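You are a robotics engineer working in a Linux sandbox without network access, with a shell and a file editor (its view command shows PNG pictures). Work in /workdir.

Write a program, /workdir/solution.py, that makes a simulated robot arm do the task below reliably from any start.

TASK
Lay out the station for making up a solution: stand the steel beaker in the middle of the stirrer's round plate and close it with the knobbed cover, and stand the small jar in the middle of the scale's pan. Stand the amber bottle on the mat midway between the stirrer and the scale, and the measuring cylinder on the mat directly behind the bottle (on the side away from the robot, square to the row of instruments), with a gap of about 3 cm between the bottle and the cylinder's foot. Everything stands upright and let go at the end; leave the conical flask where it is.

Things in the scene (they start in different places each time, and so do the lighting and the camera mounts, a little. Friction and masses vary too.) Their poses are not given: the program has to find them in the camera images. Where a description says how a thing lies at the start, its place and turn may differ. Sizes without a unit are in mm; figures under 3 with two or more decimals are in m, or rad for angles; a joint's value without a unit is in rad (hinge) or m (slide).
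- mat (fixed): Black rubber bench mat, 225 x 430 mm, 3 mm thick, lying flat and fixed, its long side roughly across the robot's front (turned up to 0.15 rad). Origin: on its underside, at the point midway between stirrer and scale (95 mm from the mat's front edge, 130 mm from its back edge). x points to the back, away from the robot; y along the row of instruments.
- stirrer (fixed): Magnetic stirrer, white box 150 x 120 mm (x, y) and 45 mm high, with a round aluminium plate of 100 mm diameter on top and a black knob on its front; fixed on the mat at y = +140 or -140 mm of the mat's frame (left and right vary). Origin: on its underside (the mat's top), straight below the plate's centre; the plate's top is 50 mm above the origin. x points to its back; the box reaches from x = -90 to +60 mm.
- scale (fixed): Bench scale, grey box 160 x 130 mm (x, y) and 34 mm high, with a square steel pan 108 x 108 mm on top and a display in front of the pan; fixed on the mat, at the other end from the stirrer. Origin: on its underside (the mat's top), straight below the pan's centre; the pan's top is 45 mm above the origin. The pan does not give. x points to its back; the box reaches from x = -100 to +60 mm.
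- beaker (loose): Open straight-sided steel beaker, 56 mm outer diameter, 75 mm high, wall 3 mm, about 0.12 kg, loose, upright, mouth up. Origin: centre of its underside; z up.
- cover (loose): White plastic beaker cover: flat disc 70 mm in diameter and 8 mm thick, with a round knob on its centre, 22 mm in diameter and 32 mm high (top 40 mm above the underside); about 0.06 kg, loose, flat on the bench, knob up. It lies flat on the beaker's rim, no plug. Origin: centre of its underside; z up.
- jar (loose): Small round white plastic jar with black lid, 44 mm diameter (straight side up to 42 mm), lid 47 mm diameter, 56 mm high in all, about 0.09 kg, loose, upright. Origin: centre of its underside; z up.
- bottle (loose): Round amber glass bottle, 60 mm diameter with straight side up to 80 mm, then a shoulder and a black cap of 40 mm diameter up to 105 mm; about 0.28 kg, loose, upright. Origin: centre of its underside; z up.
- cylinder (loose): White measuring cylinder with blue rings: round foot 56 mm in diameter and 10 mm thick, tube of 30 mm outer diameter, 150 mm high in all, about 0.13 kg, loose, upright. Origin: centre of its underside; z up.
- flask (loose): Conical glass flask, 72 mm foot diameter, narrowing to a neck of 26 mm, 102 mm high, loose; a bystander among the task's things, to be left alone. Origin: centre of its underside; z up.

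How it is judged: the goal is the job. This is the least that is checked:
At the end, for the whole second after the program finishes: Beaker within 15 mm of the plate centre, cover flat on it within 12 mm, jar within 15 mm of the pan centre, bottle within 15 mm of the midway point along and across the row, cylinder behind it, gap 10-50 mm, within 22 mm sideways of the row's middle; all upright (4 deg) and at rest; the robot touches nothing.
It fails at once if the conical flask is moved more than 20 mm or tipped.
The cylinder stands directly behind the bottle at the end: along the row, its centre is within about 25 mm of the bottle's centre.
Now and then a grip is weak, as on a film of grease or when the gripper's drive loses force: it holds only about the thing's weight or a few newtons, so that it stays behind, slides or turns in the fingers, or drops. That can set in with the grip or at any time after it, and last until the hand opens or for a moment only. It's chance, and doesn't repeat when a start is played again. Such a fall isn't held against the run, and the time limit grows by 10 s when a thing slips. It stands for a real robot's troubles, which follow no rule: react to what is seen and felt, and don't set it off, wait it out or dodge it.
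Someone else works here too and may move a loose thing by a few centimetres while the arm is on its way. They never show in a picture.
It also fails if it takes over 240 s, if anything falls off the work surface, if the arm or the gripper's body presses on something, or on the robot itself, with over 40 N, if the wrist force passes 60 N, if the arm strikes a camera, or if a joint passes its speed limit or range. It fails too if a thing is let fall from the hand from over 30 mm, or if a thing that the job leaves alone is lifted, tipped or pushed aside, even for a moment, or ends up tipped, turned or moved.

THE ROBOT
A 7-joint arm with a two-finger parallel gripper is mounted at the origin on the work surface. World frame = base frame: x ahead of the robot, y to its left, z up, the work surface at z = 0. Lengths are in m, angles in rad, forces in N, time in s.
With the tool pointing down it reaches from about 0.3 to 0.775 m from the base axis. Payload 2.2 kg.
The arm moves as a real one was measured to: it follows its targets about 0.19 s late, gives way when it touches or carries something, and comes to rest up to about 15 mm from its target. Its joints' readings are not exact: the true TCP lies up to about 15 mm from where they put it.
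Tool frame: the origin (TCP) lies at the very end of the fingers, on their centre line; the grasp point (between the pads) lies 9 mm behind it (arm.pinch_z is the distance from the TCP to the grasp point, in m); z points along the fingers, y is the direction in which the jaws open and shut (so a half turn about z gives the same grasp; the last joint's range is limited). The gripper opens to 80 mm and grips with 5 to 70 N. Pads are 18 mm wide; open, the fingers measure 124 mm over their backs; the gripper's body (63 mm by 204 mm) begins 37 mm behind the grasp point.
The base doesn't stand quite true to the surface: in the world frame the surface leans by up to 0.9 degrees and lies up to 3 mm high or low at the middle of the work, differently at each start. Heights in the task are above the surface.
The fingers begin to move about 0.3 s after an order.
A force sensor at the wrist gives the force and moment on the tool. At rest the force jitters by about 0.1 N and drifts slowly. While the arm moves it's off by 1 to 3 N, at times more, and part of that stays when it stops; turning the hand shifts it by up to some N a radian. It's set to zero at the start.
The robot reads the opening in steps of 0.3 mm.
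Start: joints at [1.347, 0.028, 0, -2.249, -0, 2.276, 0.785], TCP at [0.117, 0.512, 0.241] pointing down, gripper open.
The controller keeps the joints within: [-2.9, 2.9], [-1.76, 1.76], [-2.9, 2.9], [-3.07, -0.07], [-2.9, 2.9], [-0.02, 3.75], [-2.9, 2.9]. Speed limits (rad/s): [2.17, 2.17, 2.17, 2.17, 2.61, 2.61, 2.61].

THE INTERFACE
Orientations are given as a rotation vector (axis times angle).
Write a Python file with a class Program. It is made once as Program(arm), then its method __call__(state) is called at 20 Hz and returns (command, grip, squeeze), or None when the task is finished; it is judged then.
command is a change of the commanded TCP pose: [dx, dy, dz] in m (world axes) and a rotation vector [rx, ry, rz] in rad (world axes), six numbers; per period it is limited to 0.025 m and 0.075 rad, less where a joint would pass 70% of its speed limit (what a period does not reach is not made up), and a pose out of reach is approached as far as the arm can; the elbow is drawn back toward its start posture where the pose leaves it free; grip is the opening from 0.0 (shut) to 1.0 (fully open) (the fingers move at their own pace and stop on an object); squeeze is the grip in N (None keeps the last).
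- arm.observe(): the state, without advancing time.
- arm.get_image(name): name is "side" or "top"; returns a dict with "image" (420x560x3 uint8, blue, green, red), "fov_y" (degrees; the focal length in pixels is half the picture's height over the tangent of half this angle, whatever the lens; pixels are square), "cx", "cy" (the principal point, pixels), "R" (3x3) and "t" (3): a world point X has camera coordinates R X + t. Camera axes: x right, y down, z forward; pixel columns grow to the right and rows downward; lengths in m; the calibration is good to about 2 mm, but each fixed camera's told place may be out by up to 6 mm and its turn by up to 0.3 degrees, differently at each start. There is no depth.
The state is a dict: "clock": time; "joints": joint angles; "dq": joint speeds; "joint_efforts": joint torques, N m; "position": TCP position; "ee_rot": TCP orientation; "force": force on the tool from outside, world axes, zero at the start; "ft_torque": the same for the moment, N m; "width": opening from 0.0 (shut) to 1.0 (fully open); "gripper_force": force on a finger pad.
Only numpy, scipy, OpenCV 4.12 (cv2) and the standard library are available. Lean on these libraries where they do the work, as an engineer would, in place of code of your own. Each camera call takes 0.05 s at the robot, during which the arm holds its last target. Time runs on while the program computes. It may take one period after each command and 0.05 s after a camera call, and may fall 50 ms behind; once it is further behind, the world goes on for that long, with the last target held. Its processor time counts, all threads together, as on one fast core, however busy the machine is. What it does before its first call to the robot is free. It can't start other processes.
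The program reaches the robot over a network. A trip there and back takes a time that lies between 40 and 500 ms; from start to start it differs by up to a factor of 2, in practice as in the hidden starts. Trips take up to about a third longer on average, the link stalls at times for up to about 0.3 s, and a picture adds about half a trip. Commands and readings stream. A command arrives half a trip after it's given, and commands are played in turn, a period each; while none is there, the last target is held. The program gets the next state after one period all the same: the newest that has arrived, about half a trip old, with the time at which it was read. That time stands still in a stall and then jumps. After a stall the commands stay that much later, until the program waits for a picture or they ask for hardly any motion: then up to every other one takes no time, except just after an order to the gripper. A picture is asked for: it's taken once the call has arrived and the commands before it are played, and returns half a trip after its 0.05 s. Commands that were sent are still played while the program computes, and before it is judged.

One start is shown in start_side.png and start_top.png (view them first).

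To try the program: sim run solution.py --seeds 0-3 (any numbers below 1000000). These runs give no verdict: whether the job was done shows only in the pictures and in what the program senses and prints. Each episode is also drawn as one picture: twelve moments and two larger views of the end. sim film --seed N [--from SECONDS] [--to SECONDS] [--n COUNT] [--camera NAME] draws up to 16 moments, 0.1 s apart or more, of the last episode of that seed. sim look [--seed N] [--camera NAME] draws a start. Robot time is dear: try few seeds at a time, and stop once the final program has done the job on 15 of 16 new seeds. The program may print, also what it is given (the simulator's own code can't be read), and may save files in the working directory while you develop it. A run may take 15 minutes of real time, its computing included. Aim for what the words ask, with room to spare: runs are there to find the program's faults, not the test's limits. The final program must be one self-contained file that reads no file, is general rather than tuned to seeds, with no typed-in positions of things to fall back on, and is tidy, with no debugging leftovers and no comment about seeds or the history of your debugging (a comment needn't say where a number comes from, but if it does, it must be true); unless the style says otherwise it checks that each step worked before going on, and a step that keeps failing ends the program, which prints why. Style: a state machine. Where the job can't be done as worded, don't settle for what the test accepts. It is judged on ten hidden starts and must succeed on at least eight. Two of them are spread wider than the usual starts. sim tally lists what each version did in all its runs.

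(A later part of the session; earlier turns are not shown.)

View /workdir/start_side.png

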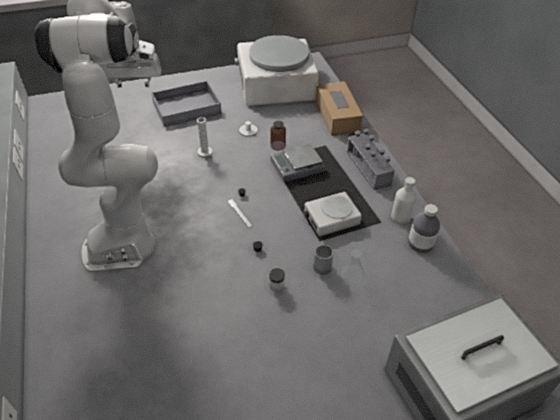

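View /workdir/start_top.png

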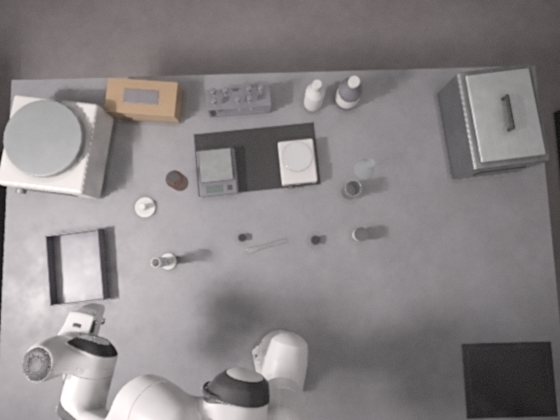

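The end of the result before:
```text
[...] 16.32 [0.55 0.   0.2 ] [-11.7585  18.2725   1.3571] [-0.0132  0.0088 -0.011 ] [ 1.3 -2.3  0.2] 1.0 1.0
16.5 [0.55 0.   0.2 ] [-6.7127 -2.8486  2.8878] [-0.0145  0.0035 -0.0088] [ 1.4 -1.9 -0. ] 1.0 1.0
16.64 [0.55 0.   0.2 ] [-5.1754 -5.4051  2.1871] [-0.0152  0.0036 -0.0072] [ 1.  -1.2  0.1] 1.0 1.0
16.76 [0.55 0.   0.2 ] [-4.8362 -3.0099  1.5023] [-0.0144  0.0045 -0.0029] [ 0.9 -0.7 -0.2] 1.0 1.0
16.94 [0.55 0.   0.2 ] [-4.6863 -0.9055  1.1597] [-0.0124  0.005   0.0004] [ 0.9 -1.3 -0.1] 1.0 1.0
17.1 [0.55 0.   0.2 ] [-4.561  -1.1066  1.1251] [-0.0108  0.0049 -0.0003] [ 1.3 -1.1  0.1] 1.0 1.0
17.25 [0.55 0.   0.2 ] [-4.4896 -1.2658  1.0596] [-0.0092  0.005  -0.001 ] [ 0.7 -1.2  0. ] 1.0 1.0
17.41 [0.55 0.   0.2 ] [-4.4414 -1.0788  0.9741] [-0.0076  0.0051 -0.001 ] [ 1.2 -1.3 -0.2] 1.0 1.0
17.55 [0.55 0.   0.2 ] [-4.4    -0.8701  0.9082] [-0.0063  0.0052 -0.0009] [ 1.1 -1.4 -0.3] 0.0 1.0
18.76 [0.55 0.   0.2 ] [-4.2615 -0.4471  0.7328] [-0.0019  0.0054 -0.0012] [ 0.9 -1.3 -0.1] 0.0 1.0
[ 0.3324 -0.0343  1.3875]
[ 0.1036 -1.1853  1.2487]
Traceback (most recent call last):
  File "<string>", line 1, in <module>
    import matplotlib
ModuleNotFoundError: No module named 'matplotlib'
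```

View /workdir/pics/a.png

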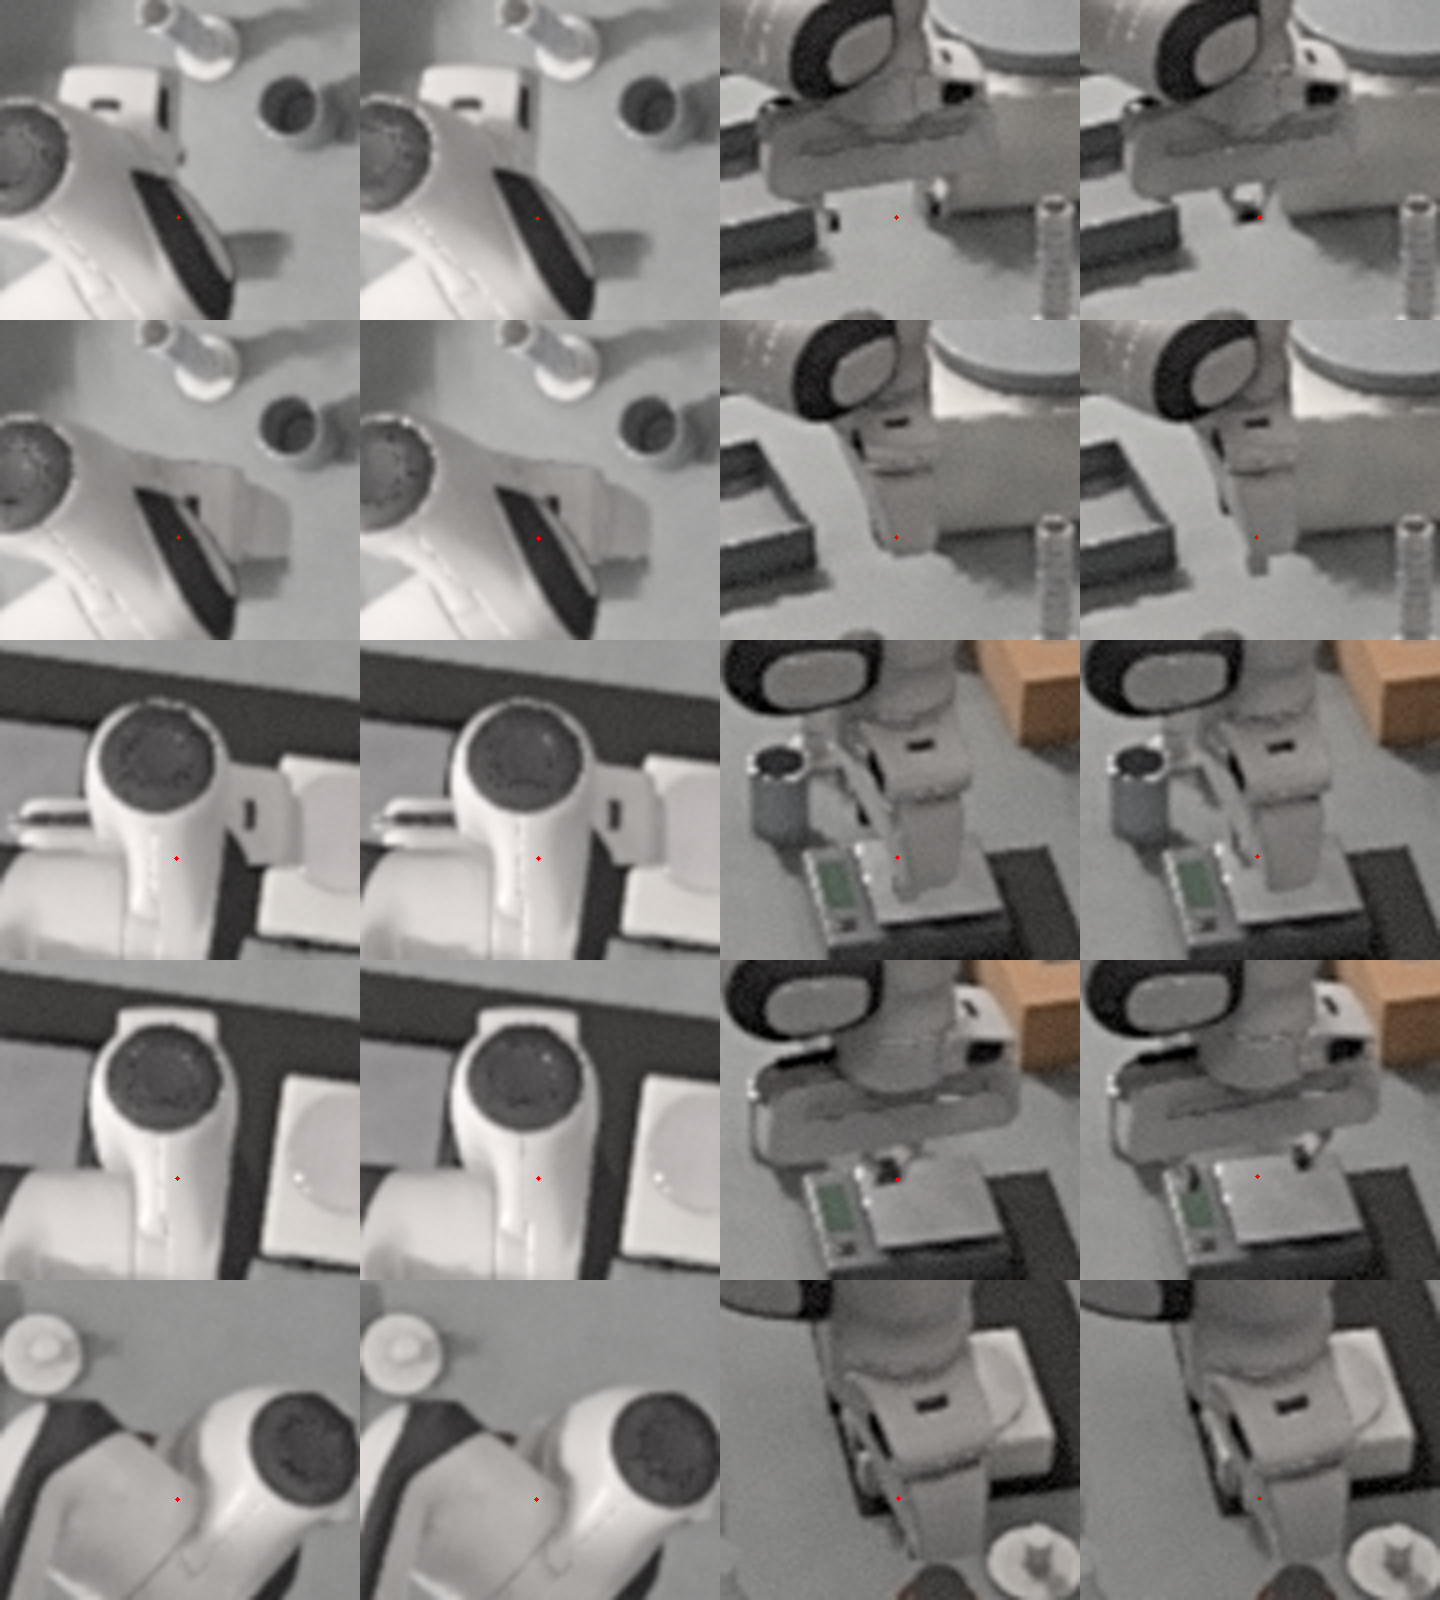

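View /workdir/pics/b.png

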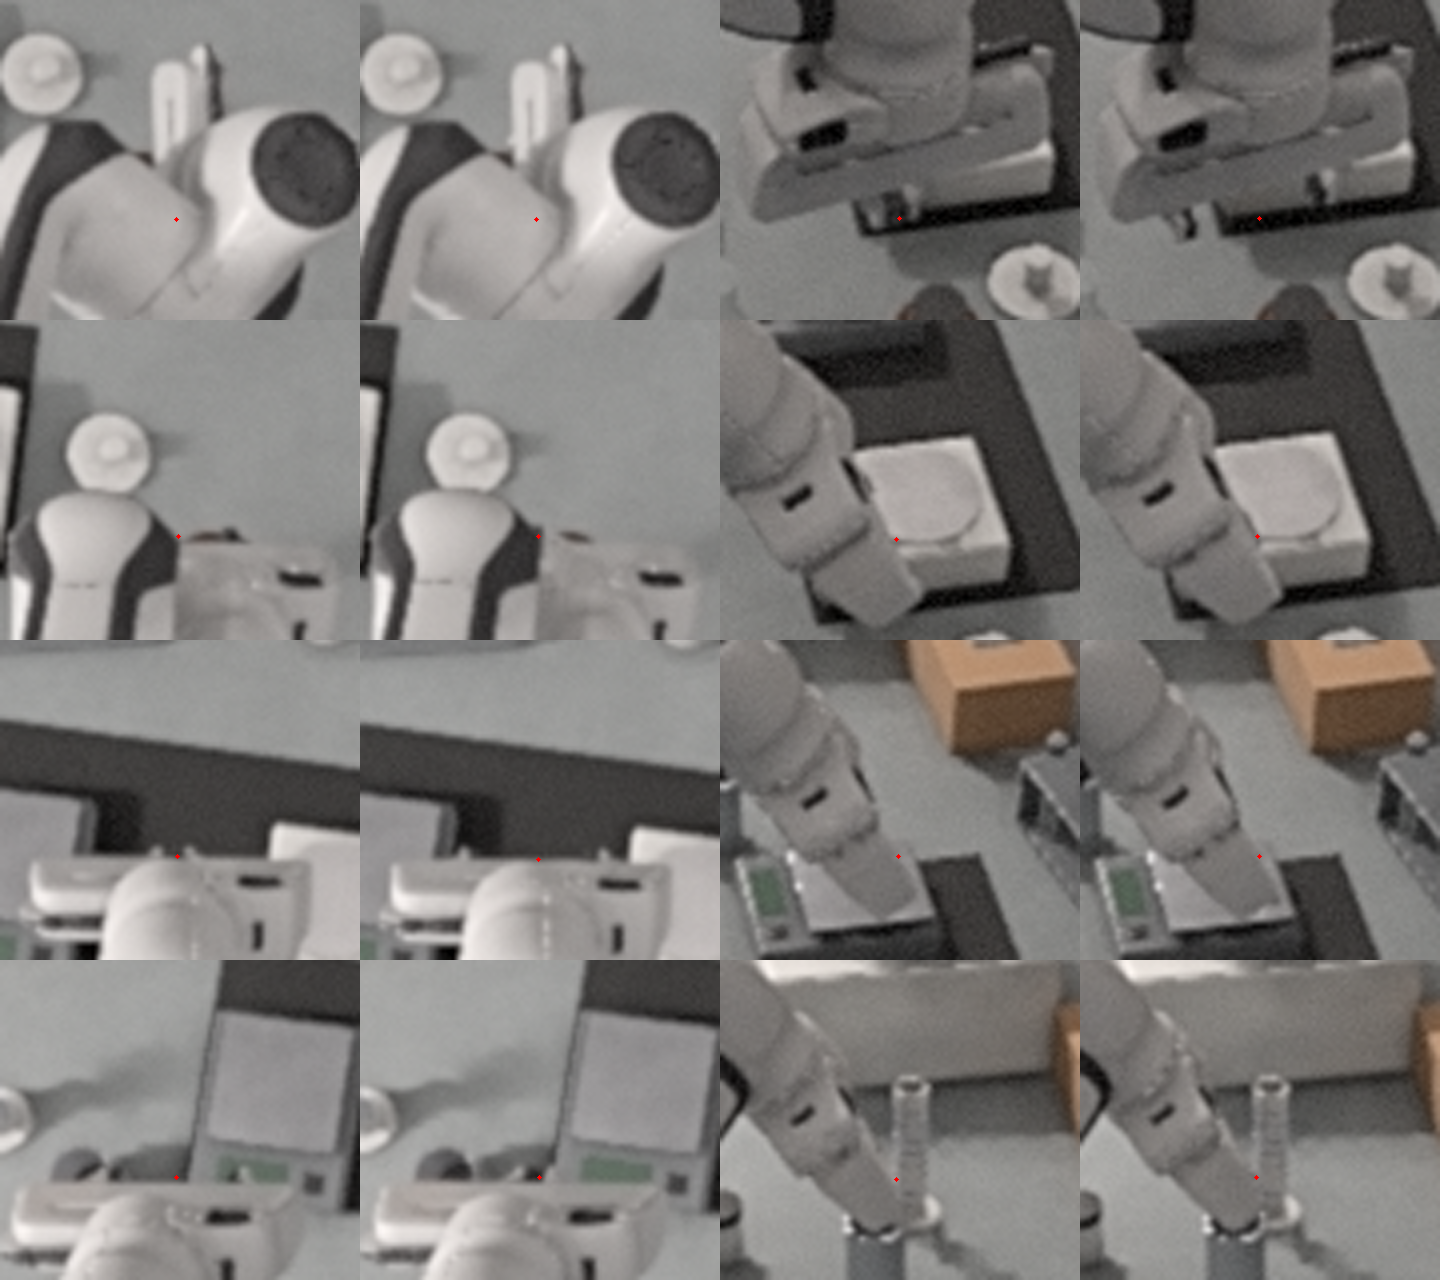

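```bash
cd /workdir; cat > a2.py <<'E'
import pickle,cv2,numpy as np
d=pickle.load(open('data/s0.pkl','rb'))
av=lambda n:np.mean([x['image'] for x in d[n]],0).astype(np.uint8)
s=av('side');t=av('top')
def z(im,x,y,w,h,k): return cv2.resize(im[y:y+h,x:x+w],None,fx=k,fy=k,interpolation=cv2.INTER_CUBIC)
a=np.hstack([z(s,210,95,125,110,6),z(s,240,205,125,110,6)])
b=np.hstack([z(t,135,135,125,110,6),z(t,275,155,125,110,6)])
cv2.imwrite('pics/a.png',np.vstack([a,b]))
cv2.imwrite('pics/b.png',np.vstack([z(t,0,0,560,420,2),z(s,0,0,560,420,2)]))
for n in('top','side'): print(np.std(d[n][0]['image'].astype(float)-d[n][1]['image'])/1.41)
E
python3 a2.py
```

View /workdir/pics/a.png

View /workdir/pics/b.png

```text
1.3823143948026406
2.342944599162447
```

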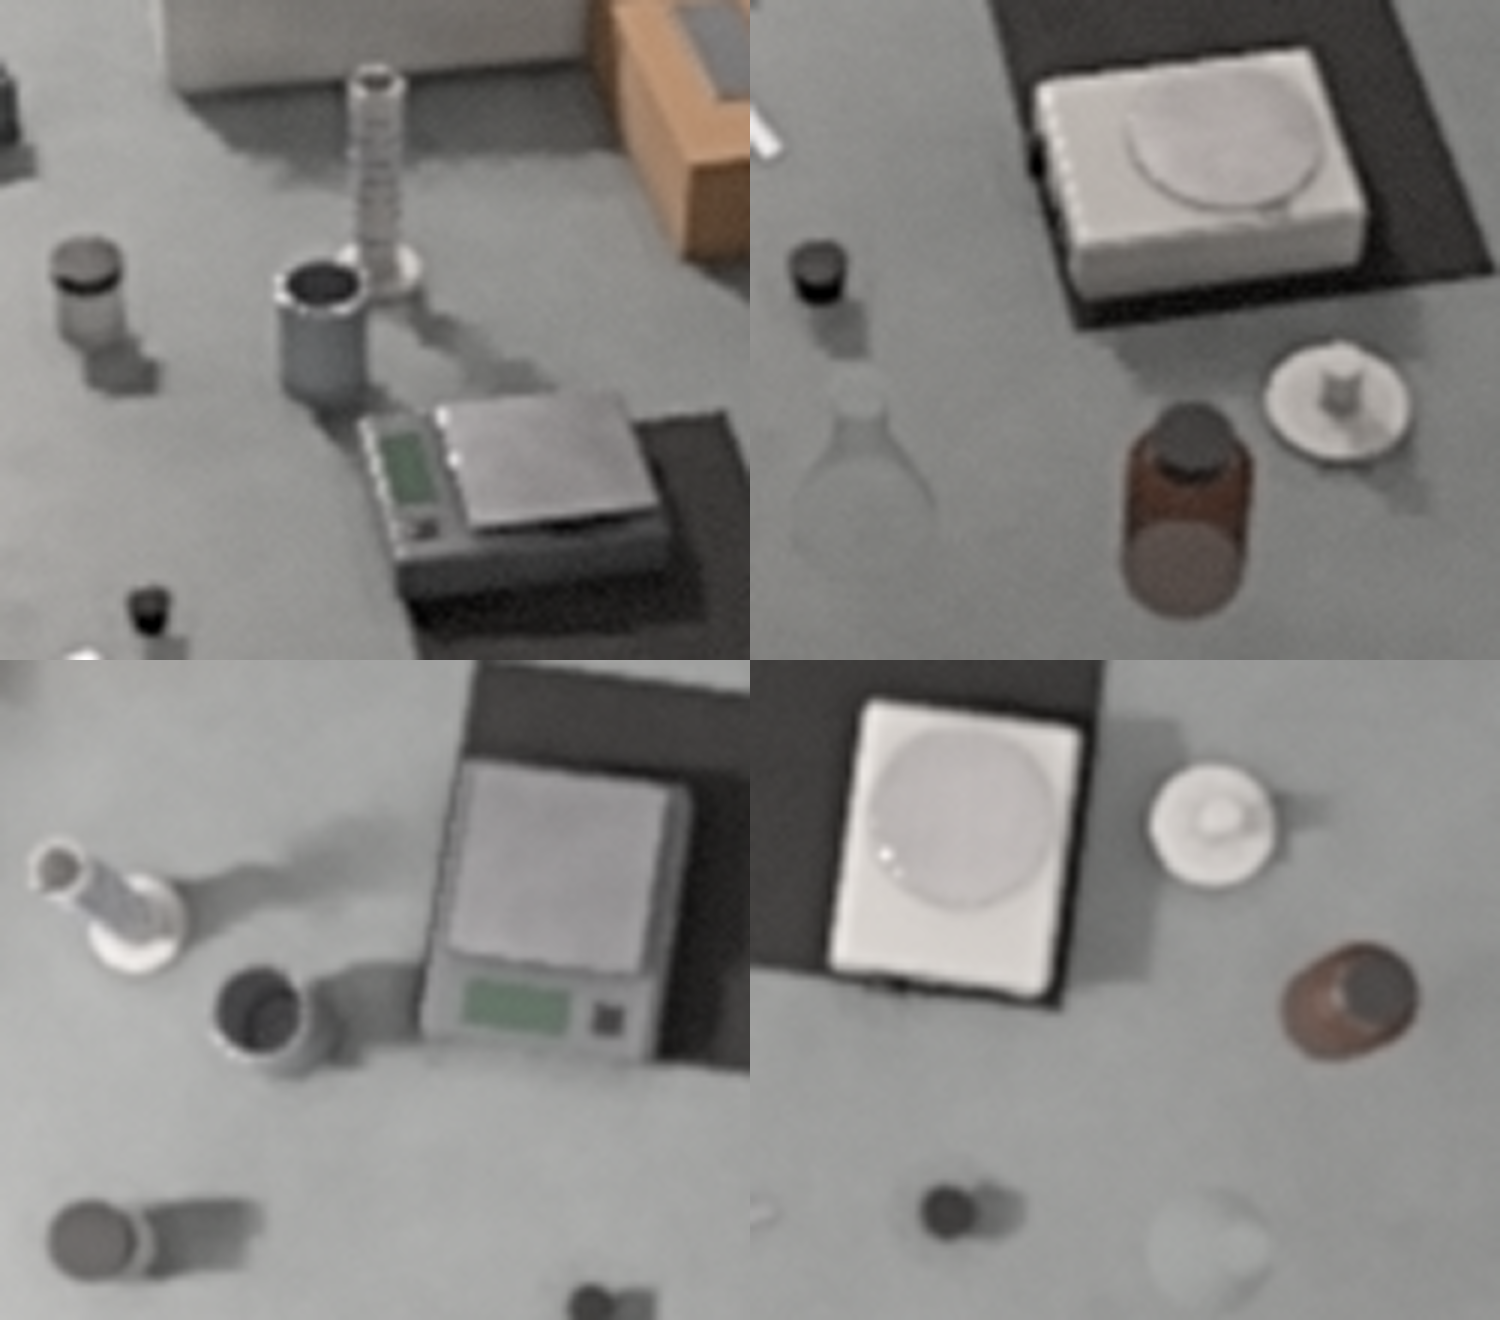

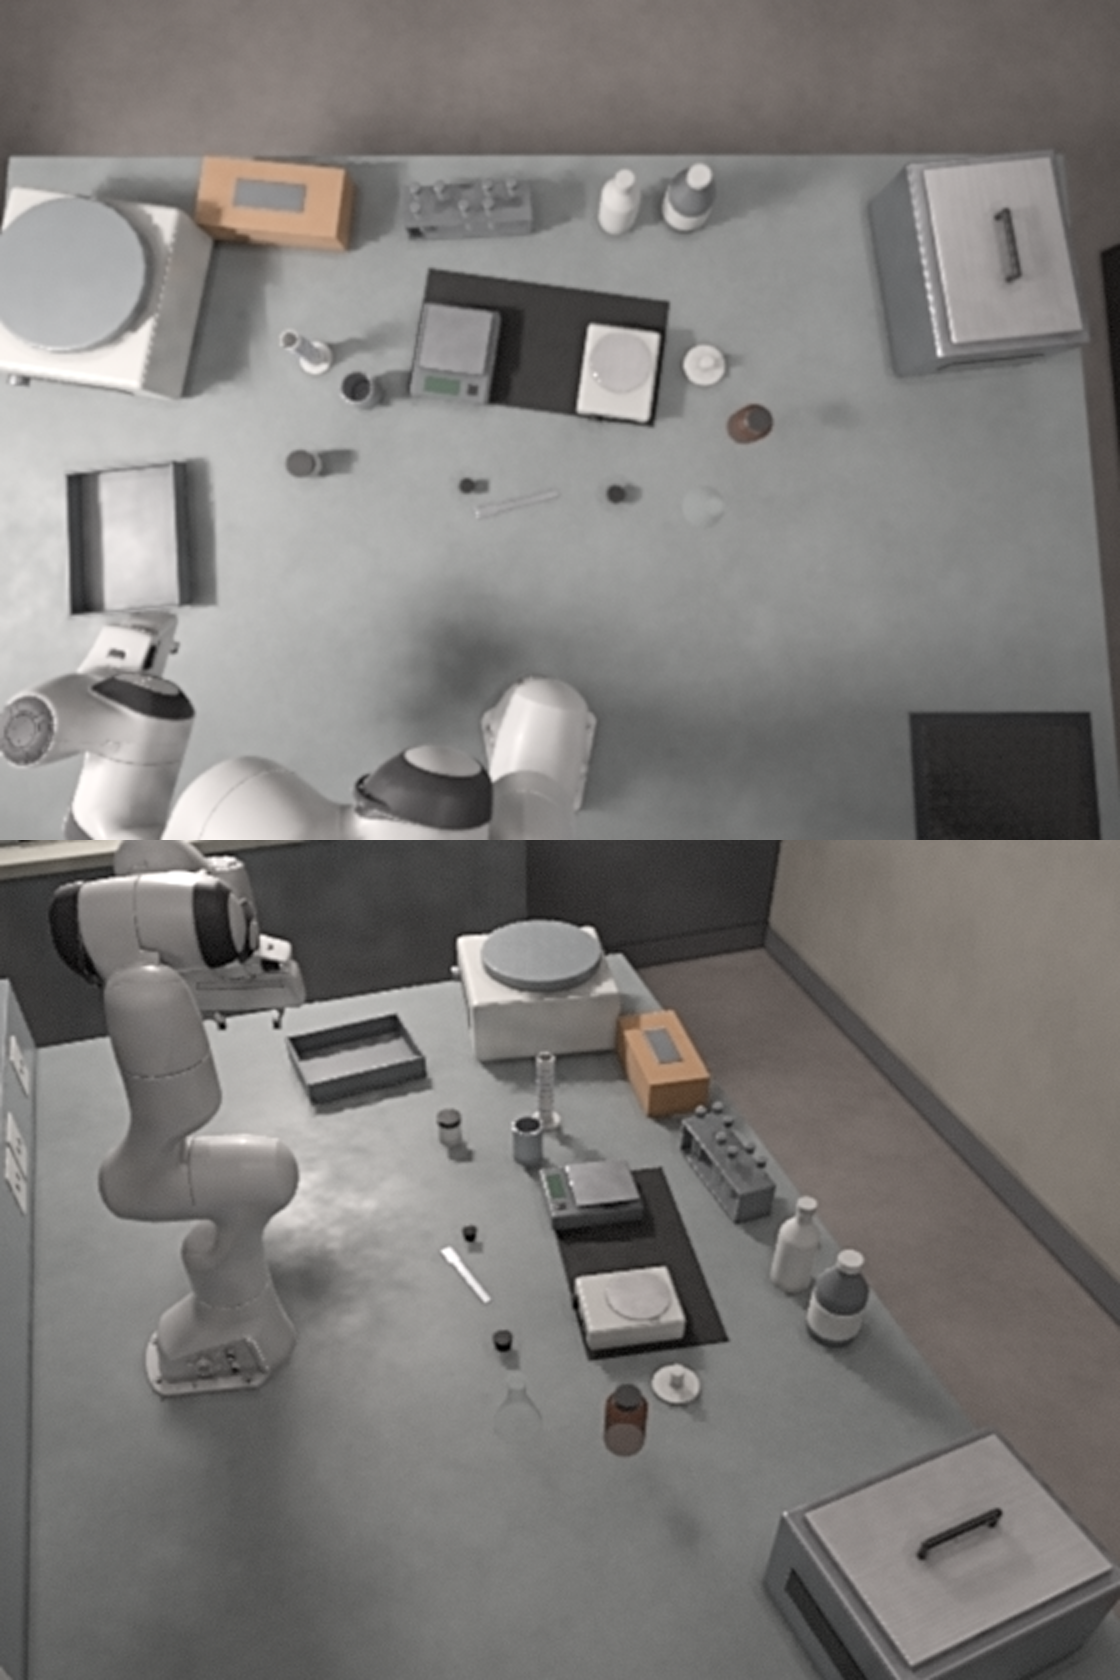

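```bash
cd /workdir; cat > a3.py <<'E'
import pickle,cv2,numpy as np
# straightness of the bench's far edge in the top view, and of the floor/wall lines in side
for s in range(0,16,2):
    d=pickle.load(open(f'data/s{s}.pkl','rb'))
    g=np.mean([x['image'] for x in d['top']],0).mean(2)
    gy=cv2.GaussianBlur(np.gradient(g,axis=0),(5,3),0)
    P=[]
    for x in list(range(25,90))+list(range(185,305))+list(range(365,440)):
        c=gy[55:95,x]; k=np.argmax(c>0.6*np.percentile(gy[55:95,270:300].max(0),50)); 
        while k<38 and c[k+1]>c[k]:k+=1
        if 0<k<39: P.append((x,55+k+0.5*(c[k-1]-c[k+1])/(c[k-1]-2*c[k]+c[k+1])))
    P=np.array(P); m=np.ones(len(P),bool); u=(P[:,0]-277)/404
    for t in (3,2,1,.6,.5):
        p=np.polyfit(u[m],P[m,1],2); m=abs(np.polyval(p,u)-P[:,1])<t
    print(s,p.round(2),m.mean().round(2),'k1',p[0]/(p[2]-208))
E
python3 a3.py
cat > vis.py <<'E'
import cv2
import numpy as np
from scipy.optimize import least_squares
from scipy.spatial.transform import Rotation

cv2.setNumThreads(1)
MM = 1e-3
CAMERAS = ("top", "side")
E

```

```text
0 [ 1.01 -0.73 77.16] 0.91 k1 -0.007756839634046677
2 [-0.84  9.97 80.07] 1.0 k1 0.00657919454343615
4 [-0.27  4.64 83.44] 1.0 k1 0.0021485637940294087
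6 [ 30.07 -15.32  57.9 ] 0.87 k1 -0.20032666107902214
8 [ 0.39 14.16 77.66] 0.89 k1 -0.0029801543472909044
10 [-1.000e-02  1.271e+01  7.275e+01] 1.0 k1 7.961632967829382e-05
12 [6.000e-02 5.530e+00 7.851e+01] 0.99 k1 -0.0004357458837532265
14 [-0.13  9.08 72.13] 1.0 k1 0.0009683947934866474
```

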